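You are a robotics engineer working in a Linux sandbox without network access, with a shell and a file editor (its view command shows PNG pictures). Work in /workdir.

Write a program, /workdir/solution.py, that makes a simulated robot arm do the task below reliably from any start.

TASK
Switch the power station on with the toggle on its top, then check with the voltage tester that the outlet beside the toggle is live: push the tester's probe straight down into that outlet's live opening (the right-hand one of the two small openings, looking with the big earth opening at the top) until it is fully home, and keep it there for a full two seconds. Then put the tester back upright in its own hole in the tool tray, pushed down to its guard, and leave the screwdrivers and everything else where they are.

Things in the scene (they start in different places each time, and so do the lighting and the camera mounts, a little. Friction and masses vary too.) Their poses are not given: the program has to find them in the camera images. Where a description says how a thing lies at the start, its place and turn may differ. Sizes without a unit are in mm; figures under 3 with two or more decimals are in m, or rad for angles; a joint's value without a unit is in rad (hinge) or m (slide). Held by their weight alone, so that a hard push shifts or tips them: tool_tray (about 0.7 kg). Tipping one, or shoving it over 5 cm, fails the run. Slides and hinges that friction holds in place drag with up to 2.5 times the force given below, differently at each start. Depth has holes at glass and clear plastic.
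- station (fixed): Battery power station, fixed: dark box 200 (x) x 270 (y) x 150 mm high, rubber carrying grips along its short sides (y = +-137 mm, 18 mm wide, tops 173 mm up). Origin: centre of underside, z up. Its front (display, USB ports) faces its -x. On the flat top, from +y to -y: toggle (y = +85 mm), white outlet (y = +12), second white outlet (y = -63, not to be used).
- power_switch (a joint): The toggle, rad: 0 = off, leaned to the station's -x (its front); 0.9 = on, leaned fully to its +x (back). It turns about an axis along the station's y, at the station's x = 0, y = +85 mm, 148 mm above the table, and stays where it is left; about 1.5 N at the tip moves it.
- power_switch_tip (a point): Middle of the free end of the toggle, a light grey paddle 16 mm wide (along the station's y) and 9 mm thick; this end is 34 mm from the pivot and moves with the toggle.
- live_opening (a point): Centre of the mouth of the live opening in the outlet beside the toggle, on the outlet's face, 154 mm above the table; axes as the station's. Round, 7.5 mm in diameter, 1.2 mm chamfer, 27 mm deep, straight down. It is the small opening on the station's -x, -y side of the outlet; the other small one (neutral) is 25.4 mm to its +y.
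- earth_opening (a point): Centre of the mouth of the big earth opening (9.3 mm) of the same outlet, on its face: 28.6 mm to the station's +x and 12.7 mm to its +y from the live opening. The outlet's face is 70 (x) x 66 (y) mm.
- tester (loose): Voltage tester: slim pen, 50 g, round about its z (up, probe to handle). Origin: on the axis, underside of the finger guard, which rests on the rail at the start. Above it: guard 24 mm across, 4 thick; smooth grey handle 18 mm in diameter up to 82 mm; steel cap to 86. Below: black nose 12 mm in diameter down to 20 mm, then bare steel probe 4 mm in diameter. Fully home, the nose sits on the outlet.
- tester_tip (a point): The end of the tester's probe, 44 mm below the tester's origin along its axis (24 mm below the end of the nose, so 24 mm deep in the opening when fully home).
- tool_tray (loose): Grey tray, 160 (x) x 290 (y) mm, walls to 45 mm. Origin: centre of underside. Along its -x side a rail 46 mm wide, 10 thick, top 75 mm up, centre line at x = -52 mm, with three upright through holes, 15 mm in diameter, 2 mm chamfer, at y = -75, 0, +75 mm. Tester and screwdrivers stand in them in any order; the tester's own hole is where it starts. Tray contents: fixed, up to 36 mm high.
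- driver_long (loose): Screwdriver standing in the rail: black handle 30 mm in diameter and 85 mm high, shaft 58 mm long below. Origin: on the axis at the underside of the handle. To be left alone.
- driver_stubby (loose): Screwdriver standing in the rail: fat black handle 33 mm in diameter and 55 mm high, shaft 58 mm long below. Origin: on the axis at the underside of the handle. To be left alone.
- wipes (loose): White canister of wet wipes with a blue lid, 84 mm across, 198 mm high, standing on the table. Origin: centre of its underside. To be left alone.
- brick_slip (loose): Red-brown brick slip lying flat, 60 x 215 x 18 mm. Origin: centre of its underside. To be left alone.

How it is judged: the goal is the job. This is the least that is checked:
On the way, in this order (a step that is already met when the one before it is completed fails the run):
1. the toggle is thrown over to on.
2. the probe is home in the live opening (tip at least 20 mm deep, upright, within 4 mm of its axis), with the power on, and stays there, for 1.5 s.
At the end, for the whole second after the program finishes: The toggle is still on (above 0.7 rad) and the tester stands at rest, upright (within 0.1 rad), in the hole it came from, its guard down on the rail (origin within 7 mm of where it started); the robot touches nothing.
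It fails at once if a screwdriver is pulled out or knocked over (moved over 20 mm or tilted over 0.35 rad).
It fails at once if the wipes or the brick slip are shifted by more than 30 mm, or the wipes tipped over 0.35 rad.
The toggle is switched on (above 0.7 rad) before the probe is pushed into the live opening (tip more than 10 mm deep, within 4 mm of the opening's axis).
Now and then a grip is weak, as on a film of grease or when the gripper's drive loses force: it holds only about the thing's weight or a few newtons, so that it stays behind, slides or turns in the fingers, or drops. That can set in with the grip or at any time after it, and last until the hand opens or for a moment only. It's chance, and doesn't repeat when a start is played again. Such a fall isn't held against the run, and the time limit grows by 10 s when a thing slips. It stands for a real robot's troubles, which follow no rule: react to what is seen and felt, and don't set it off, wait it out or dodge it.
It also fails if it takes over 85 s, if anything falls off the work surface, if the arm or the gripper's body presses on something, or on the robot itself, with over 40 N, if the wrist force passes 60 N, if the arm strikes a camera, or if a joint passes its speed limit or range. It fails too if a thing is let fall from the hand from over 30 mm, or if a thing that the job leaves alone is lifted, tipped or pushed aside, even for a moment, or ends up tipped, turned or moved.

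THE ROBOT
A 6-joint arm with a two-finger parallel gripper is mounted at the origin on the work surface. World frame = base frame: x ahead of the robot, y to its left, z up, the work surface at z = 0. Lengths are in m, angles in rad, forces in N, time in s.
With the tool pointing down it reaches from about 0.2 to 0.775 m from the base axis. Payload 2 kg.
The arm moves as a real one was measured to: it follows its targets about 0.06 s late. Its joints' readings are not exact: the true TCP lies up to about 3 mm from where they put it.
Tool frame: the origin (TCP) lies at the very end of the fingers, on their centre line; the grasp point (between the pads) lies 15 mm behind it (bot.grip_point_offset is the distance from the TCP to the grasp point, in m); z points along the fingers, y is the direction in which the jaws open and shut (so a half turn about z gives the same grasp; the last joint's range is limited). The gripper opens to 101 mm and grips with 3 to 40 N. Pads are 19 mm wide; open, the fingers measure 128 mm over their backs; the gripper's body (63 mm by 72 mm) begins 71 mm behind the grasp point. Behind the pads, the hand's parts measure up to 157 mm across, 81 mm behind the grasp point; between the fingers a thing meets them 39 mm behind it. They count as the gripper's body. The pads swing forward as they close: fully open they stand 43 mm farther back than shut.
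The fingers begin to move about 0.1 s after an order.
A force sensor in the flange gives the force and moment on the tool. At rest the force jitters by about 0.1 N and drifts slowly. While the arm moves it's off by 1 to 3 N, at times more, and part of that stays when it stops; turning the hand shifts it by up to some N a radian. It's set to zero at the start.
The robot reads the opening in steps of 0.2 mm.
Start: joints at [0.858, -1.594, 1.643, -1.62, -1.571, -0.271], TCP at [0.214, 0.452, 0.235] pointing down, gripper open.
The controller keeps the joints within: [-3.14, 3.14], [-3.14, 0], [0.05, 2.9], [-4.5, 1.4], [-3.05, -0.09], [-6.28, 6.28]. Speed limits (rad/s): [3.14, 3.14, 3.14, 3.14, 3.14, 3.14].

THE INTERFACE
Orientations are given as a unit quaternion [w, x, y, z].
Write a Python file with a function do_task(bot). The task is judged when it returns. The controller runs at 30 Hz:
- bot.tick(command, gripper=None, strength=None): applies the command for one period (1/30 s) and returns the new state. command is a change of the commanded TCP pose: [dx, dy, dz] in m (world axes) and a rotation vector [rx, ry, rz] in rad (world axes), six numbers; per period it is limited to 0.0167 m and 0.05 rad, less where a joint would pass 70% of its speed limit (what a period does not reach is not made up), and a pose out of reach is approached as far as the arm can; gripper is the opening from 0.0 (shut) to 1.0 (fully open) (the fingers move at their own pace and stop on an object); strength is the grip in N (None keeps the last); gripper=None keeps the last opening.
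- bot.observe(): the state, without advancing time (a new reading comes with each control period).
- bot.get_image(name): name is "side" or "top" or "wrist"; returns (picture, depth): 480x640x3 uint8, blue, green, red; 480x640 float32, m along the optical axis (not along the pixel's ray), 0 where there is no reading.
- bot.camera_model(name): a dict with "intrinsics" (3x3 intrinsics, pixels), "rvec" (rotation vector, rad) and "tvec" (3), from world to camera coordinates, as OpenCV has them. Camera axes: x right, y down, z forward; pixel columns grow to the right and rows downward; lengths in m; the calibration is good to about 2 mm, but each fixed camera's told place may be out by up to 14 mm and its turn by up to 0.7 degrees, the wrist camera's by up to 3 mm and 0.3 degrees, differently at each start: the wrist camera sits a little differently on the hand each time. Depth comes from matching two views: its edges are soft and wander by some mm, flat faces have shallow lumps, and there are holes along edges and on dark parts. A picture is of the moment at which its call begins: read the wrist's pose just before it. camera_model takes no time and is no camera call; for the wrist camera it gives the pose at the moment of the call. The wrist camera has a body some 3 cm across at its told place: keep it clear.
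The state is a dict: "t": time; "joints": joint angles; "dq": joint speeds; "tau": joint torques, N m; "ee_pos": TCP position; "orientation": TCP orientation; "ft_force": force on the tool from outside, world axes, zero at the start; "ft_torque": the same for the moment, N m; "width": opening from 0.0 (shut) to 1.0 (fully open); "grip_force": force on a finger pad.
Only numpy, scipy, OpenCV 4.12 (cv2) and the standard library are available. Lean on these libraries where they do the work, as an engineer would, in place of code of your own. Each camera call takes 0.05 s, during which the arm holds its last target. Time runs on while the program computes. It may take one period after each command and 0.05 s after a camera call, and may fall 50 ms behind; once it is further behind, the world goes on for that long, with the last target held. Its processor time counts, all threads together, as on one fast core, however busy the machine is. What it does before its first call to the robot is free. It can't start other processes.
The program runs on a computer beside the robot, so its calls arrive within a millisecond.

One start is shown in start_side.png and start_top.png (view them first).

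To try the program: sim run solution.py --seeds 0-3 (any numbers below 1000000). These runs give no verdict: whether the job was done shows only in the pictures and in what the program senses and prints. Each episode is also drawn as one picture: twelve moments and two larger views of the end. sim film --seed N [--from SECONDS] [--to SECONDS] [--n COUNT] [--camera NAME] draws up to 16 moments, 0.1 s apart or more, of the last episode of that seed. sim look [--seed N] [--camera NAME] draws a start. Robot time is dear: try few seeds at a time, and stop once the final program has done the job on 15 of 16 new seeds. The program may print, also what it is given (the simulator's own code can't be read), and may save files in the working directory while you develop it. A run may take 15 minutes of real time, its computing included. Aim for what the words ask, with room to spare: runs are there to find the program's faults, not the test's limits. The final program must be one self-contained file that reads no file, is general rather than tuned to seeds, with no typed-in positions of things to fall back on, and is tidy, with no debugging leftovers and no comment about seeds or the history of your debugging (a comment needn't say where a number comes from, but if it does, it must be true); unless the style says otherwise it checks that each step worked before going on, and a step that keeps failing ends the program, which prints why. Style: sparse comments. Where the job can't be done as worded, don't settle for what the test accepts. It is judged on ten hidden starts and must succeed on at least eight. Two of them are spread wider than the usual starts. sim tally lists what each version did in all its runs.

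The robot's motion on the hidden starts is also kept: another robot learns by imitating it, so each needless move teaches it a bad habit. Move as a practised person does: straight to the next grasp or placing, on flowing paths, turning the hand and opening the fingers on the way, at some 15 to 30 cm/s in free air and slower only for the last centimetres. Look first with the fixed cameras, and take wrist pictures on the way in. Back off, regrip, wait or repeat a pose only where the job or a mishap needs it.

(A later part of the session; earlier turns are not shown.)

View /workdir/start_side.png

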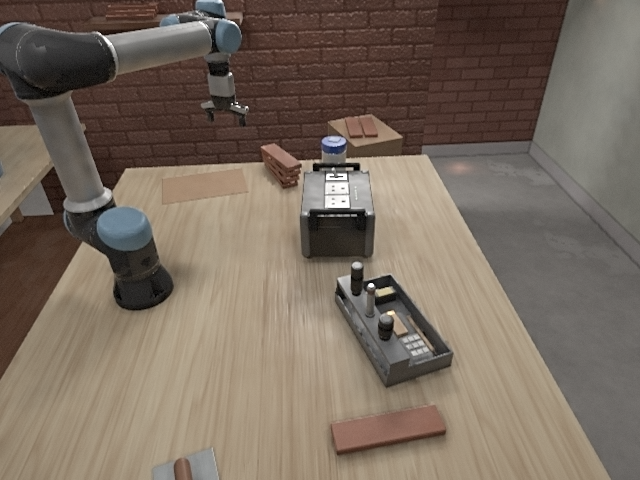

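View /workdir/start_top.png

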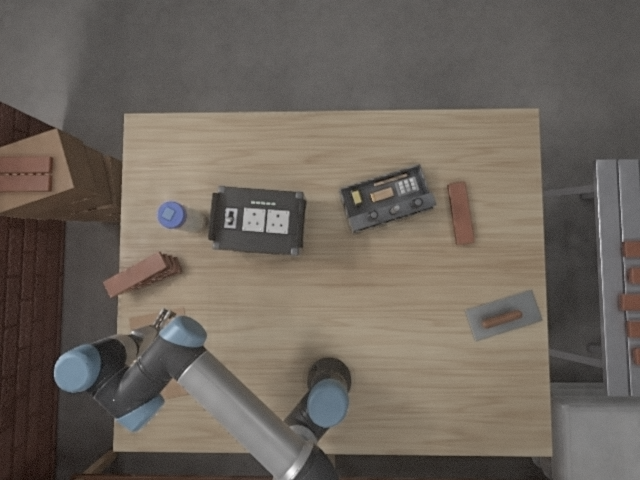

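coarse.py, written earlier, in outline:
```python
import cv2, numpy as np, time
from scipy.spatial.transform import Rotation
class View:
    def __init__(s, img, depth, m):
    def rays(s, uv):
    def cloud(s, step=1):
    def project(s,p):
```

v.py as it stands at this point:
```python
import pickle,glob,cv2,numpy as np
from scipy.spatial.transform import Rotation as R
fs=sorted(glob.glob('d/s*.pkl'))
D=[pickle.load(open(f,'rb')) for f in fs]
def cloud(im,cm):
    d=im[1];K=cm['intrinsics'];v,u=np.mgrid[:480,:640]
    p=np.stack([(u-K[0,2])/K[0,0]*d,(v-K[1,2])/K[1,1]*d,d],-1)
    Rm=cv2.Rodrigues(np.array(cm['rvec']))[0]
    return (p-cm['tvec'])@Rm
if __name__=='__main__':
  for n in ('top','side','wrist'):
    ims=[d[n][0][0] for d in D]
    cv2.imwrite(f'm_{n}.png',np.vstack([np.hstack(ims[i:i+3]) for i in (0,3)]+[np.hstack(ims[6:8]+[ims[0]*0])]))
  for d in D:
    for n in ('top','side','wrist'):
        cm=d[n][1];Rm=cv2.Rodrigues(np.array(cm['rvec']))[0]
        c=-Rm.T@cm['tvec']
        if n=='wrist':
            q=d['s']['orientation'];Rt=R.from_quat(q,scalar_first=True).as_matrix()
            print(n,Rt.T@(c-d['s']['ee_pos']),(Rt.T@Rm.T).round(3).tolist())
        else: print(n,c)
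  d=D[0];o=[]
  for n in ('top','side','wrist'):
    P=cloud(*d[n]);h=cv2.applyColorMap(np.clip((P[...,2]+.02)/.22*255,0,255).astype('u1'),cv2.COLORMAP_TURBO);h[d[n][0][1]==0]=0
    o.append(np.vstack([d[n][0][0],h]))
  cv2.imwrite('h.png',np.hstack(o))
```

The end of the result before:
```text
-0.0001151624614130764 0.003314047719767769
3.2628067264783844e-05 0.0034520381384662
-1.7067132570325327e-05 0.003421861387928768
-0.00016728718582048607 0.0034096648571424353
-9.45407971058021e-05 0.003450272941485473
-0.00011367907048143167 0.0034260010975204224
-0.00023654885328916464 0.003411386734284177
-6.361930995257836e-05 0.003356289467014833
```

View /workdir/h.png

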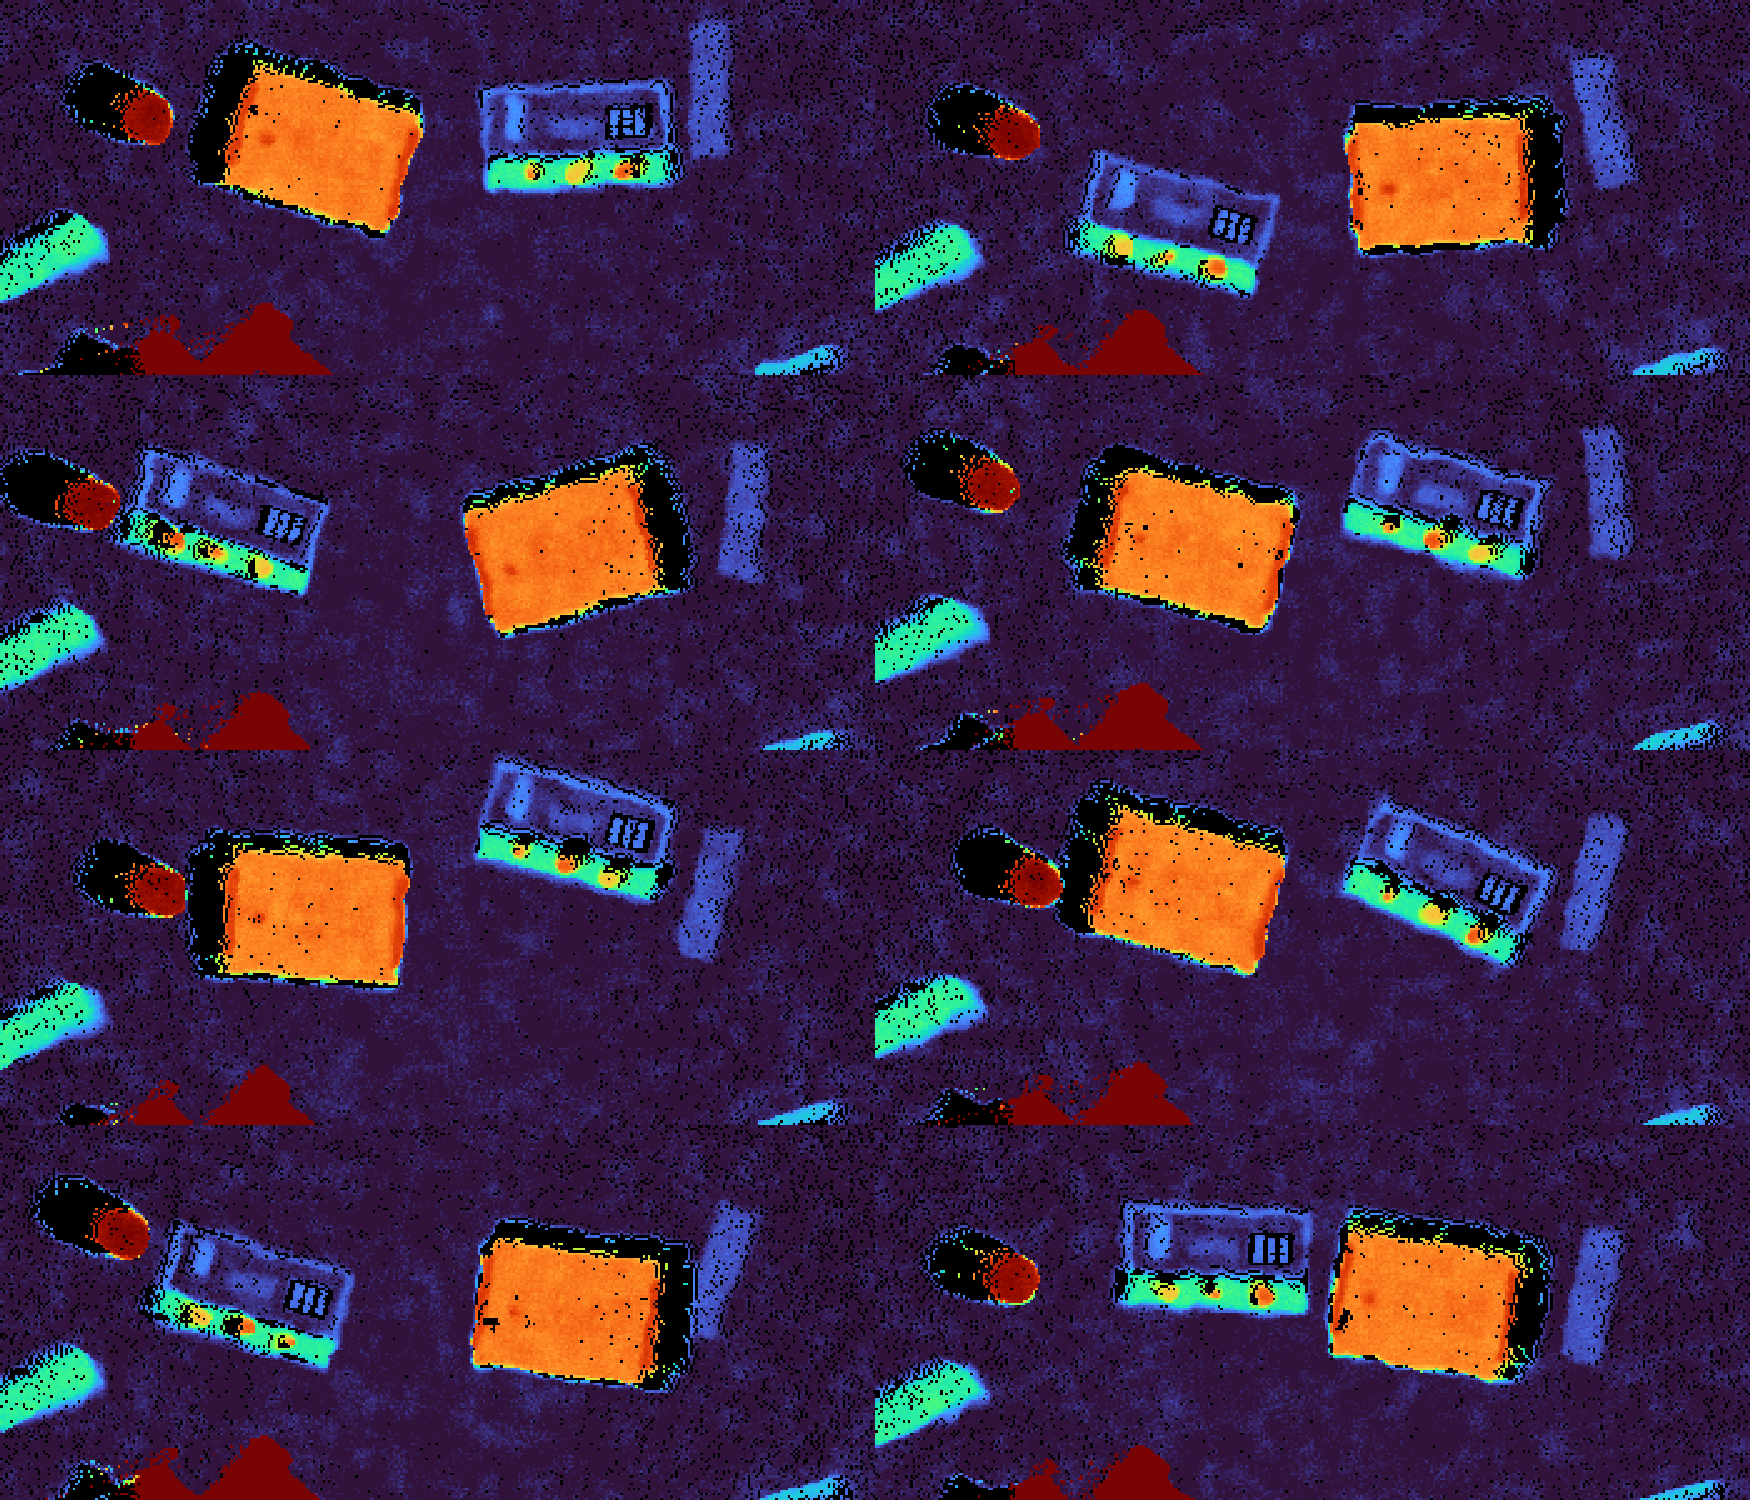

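```bash
cd /workdir; cat >> coarse.py <<'E'
E
python3 - <<'E'
s=open('/workdir/coarse.py').read().split("if __name__")[0]
s+='''
class Failed(Exception): pass
class Frame:
    def __init__(s,xy,yaw):
        s.yaw=yaw; s.origin=np.array([xy[0],xy[1],0.]); s.R=Rotation.from_rotvec([0,0,yaw]).as_matrix()
    def world(s,p): return s.origin+np.asarray(p)@s.R.T
    def local(s,p): return (np.asarray(p)-s.origin)@s.R
    def flipped(s): return Frame(s.origin,s.yaw+np.pi)
CELL=.004
def clusters(p,open_cells=0):
    ij=np.floor((p[:,:2]+1)/CELL).astype(int)
    g=np.zeros((500,500),np.uint8); g[ij[:,0],ij[:,1]]=1
    g=cv2.morphologyEx(g,cv2.MORPH_CLOSE,np.ones((3,3),np.uint8))
    if open_cells: g=cv2.morphologyEx(g,cv2.MORPH_OPEN,cv2.getStructuringElement(cv2.MORPH_ELLIPSE,(open_cells,)*2))
    n,lab=cv2.connectedComponents(g); lab=lab[ij[:,0],ij[:,1]]
    return [p[lab==i] for i in np.flatnonzero(np.bincount(lab)>20) if i]
def rectangle(p):
    c,(a,b),ang=cv2.minAreaRect(p[:,:2].astype(np.float32))
    return Frame(c,np.radians(ang)+(np.pi/2 if a>b else 0)),min(a,b),max(a,b)
def survey(V):
    V.level(); p,c=V.cloud(); k=(p[:,2]>.008)&(np.hypot(p[:,0],p[:,1])<.95); p,c=p[k],c[k].mean(1)
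    z=p[:,2]
    st,w,l=min((rectangle(q) for q in clusters(p[(z>.135)&(z<.18)],9)),key=lambda r:abs(r[1]-.2)+abs(r[2]-.29))
    q=st.local(p); on=(np.abs(q[:,0])<.03)&(z>.135)
    if c[on&(np.abs(q[:,1]-.063)<.03)].mean()>c[on&(np.abs(q[:,1]+.063)<.03)].mean(): st=st.flipped()
    free=(np.abs(q[:,0])>.115)|(np.abs(q[:,1])>.16)
    for t in clusters(p[(z>.182)&(z<.215)],9):
        free&=np.linalg.norm(p[:,:2]-t[:,:2].mean(0),axis=1)>.056
    p=p[free];z=p[:,2]
    best=None
    for r in clusters(p[(z>.06)&(z<.18)],3):
        f,w2,l2=rectangle(r); q=f.local(r)
        n=[np.sum((np.hypot(q[:,0],q[:,1]-y)<.028)&(q[:,2]>.105)) for y in (-.075,0,.075)]
        cost=abs(w2-.05)+abs(l2-.29)+.1*sum(m<4 for m in n)
        if best is None or cost<best[0]: best=(cost,f,n)
    cost,rail,n=best
    q=rail.local(p); a=(np.abs(q[:,1])<.14)&(np.abs(np.abs(q[:,0])-.085)<.05)
    if np.sum(a&(q[:,0]<0))>np.sum(a&(q[:,0]>0)): rail,n=rail.flipped(),n[::-1]
    print('st',st.origin.round(3),round(st.yaw,2),round(w,3),round(l,3),'rail',rail.origin.round(3),round(rail.yaw,2),round(cost,3),n)
    return st,rail,int(np.argmin(n))-1
'''
open('/workdir/coarse.py','w').write(s)
E
python3 -c "
from coarse import *;from v import D
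for d in D:
  t=time.time();survey(View(*d['top'][0],d['top'][1]));print(time.time()-t)"
cat > rec.py <<'E'

import pickle as _pk
class Rec:
    def __init__(s,b): s.b=b; s.log=[]; s.imgs=[]; s.grip_point_offset=b.grip_point_offset
    def tick(s,c,gripper=None,strength=None):
        st=s.b.tick(c,gripper,strength); s.log.append((st,np.array(c),gripper)); return st
    def observe(s): return s.b.observe()
    def camera_model(s,n): return s.b.camera_model(n)
    def get_image(s,n):
        st=s.b.observe(); m=s.b.camera_model(n); im=s.b.get_image(n); s.imgs.append((n,st,m,im)); return im
_inner=do_task
def do_task(bot):
    r=Rec(bot); tag='%05d'%(int(abs(bot.camera_model('top')['tvec'][1])*1e7)%100000); print('tag',tag)
    try: _inner(r)
    finally: _pk.dump((r.log,r.imgs),open('d/r%s.pkl'%tag,'wb'))
E
cat > ex.py <<'E'
def down(yaw): return Rotation.from_rotvec([0,0,yaw])*Rotation.from_rotvec([np.pi,0,0])
def do_task(bot):
    def shot(n):
        m=bot.camera_model(n); return View(*bot.get_image(n),m)
    st,rail,k=survey(shot('top'))
    s=bot.observe(); cur=[s['ee_pos'].copy(),Rotation.from_quat(s['orientation'],scalar_first=True)]
    def go(p,yaw,T,g=None,shots=(),lim=None):
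        d=np.r_[p-cur[0],(down(yaw)*cur[1].inv()).as_rotvec()];n=int(T*30);f=.5-.5*np.cos(np.linspace(0,np.pi,n+1))
        f0=bot.observe()['ft_force']
        for i in range(n):
            s=bot.tick(d*(f[i+1]-f[i]),g,30)
            if i in [int(x*n) for x in shots]: shot('wrist')
            if lim and np.linalg.norm(s['ft_force']-f0)>lim: break
        cur[0]=cur[0]+d[:3]*f[i+1];cur[1]=down(yaw)
    def wait(n,g=None):
        for i in range(n): bot.tick(np.zeros(6),g)
    shot('wrist')
    go(st.world([-.045,.085,.25]),st.yaw,2,0,(.7,.85));wait(6);shot('wrist')
    go(st.world([-.045,.085,.2]),st.yaw,.6);wait(6);shot('wrist')
    go(st.world([-.015,-.001,.21]),st.yaw,.8);wait(6);shot('wrist')
    go(rail.world([0,k*.075,.23]),rail.yaw,2,.45,(.7,.85));wait(6);shot('wrist')
    go(rail.world([0,k*.075,.18]),rail.yaw,.6);wait(6);shot('wrist')
E
cat coarse.py ex.py rec.py > dev.py; sim run dev.py --seeds 0-2
```

```text
st [0.564 0.188 0.   ] 5.99 0.2 0.297 rail [ 0.527 -0.223  0.   ] 0.04 0.004 [np.int64(89), np.int64(94), np.int64(31)]
0.06387925148010254
st [ 0.511 -0.204  0.   ] 0.06 0.197 0.289 rail [0.389 0.232 0.   ] 6.04 0.012 [np.int64(90), np.int64(27), np.int64(76)]
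0.03791546821594238
st [ 0.519 -0.199  0.   ] 0.28 0.198 0.29 rail [0.506 0.33  0.   ] 6.01 0.041 [np.int64(52), np.int64(35), np.int64(92)]
0.04419350624084473
st [0.527 0.19  0.   ] 6.03 0.191 0.296 rail [ 0.537 -0.195  0.   ] 6.02 0.006 [np.int64(73), np.int64(93), np.int64(27)]
0.041555166244506836
st [0.534 0.197 0.   ] 6.23 0.195 0.296 rail [ 0.618 -0.21   0.   ] 6.04 0.01 [np.int64(71), np.int64(90), np.int64(31)]
0.042259931564331055
st [0.576 0.205 0.   ] 6.02 0.197 0.295 rail [ 0.537 -0.189  0.   ] 5.86 0.009 [np.int64(76), np.int64(86), np.int64(25)]
0.03866171836853027
st [ 0.5   -0.209  0.   ] 6.14 0.202 0.295 rail [0.454 0.246 0.   ] 5.99 0.239 [np.int64(0), np.int64(24), np.int64(67)]
0.037744760513305664
st [ 0.513 -0.179  0.   ] 6.12 0.202 0.291 rail [0.533 0.154 0.   ] 6.22 0.008 [np.int64(84), np.int64(22), np.int64(64)]
0.04154086112976074
seed 0: ran (8.85 s)
  peaks (forces smoothed over 0.04 s; joint_speed as a share of its limit): {'wrist_N': 2.87, 'joint_speed': 0.24}
  printed:
    tag 17352
    st [0.564 0.188 0.   ] 5.99 0.2 0.297 rail [ 0.527 -0.223  0.   ] 0.04 0.004 [np.int64(89), np.int64(94), np.int64(31)]
seed 1: ran (8.85 s)
  peaks (forces smoothed over 0.04 s; joint_speed as a share of its limit): {'wrist_N': 4.74, 'joint_speed': 0.44}
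  printed:
    tag 82510
    st [ 0.519 -0.199  0.   ] 0.28 0.198 0.29 rail [0.506 0.33  0.   ] 6.01 0.041 [np.int64(52), np.int64(35), np.int64(92)]
seed 2: ran (8.85 s)
  peaks (forces smoothed over 0.04 s; joint_speed as a share of its limit): {'wrist_N': 2.58, 'joint_speed': 0.2}
  printed:
    tag 62575
    st [0.527 0.19  0.   ] 6.03 0.191 0.296 rail [ 0.537 -0.195  0.   ] 6.02 0.006 [np.int64(73), np.int64(93), np.int64(27)]
seed 0 drawn, picture: /workdir/pics/film_11_0.png
seed 1 drawn, picture: /workdir/pics/film_11_1.png
seed 2 drawn, picture: /workdir/pics/film_11_2.png
3 run
```

```bash
cd /workdir; cat > show.py <<'E'
import pickle,sys,cv2,numpy as np
from coarse import View
def load(tag): return pickle.load(open('d/r%s.pkl'%tag,'rb'))
def height(V,lo=0,hi=.25):
    v,u=np.mgrid[:480,:640];z=(V.eye+V.rays(np.stack([u,v],-1))*V.depth[...,None])[...,2]
    h=cv2.applyColorMap(np.clip((z-lo)/(hi-lo)*255,0,255).astype('u1'),cv2.COLORMAP_TURBO);h[V.depth==0]=0;return h
def grid(o,n=3):
    o=o+[o[0]*0]*(-len(o)%n);return np.vstack([np.hstack(o[i:i+n]) for i in range(0,len(o),n)])
if __name__=='__main__':
    log,im=load(sys.argv[1]);o=[]
    for a in sys.argv[2:] or map(str,range(len(im))):
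        n,st,m,I=im[int(a.rstrip('d'))]
        x=height(View(*I,m)) if a[-1]=='d' else I[0].copy()
        cv2.putText(x,'%s t=%.2f'%(a,st['t']),(5,20),0,.6,(0,255,255),2);o.append(x)
    cv2.imwrite('h.png',grid(o))
E
python3 show.py 17352 2 4 5 6 6d 7 9 10 10d
```

View /workdir/h.png

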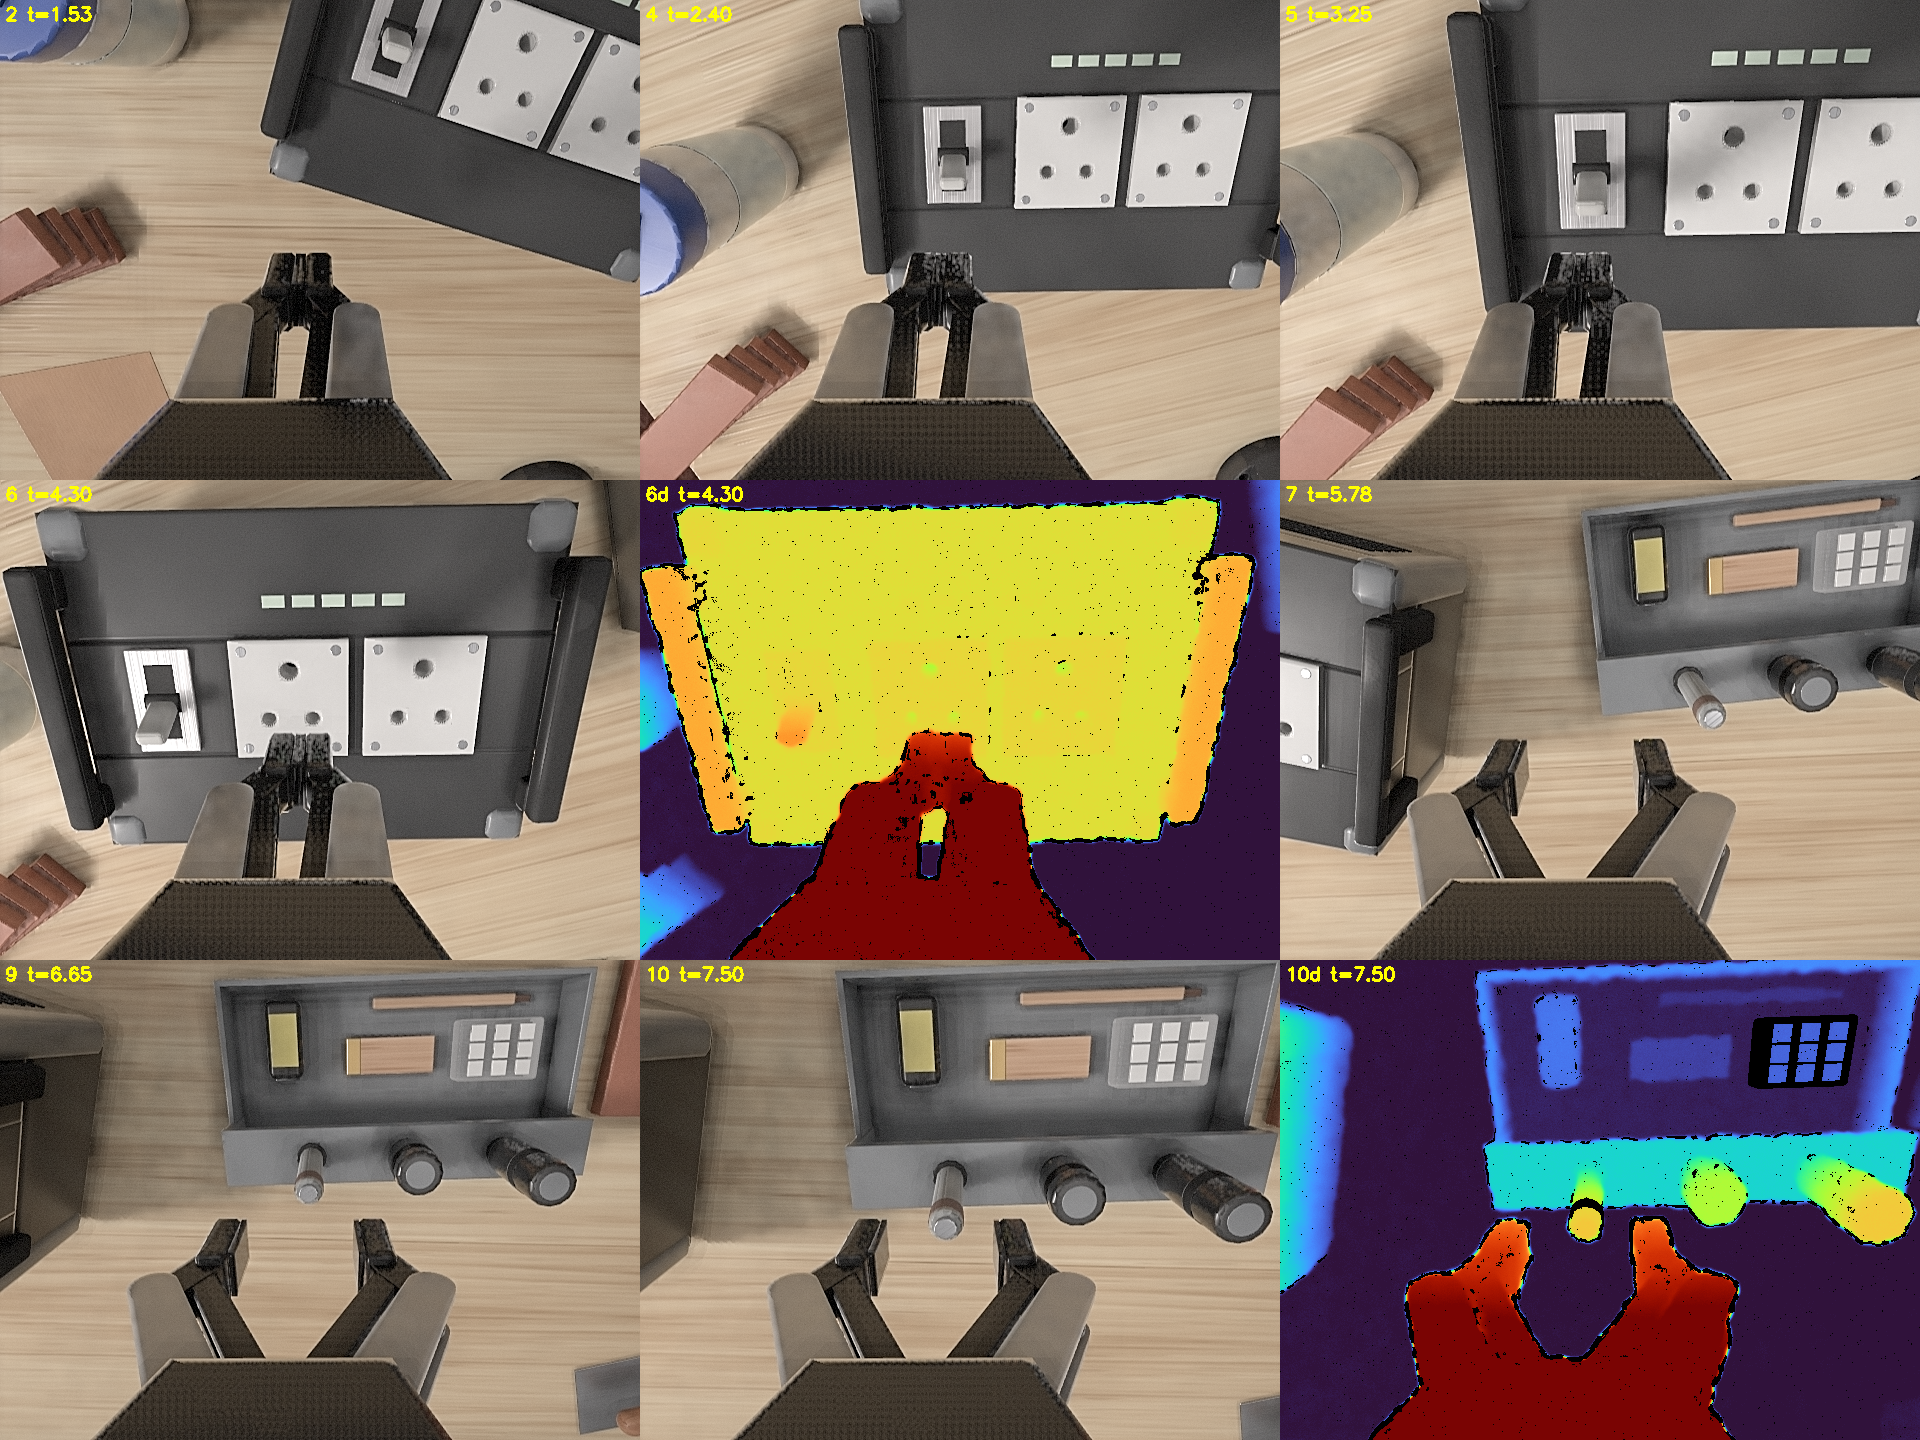

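```bash
cd /workdir; python3 - <<'E'
from show import *
o=[]
for t in ('17352','82510','62575'):
    log,im=load(t)
    z=lambda I,x,y,w:cv2.resize(I[y:y+w*3//4,x:x+w],(640,480),interpolation=cv2.INTER_CUBIC)
    o+=[z(im[6][3][0],200,140,200),z(im[2][3][0],240,200,120),z(im[10][3][0],220,180,160)]
    V=View(*im[6][3],im[6][2]);p,c=V.cloud();k=(c.mean(1)>170)&(abs(p[:,2]-.154)<.008);print(np.median(p[k,2]),p[k,2].std())
cv2.imwrite('h.png',grid(o))
E
```

View /workdir/h.png

```text
0.15353716397262446 0.0011779972786639082
0.1529072094466471 0.0012583913850995841
0.15128277883511937 0.0012346123610568129
```

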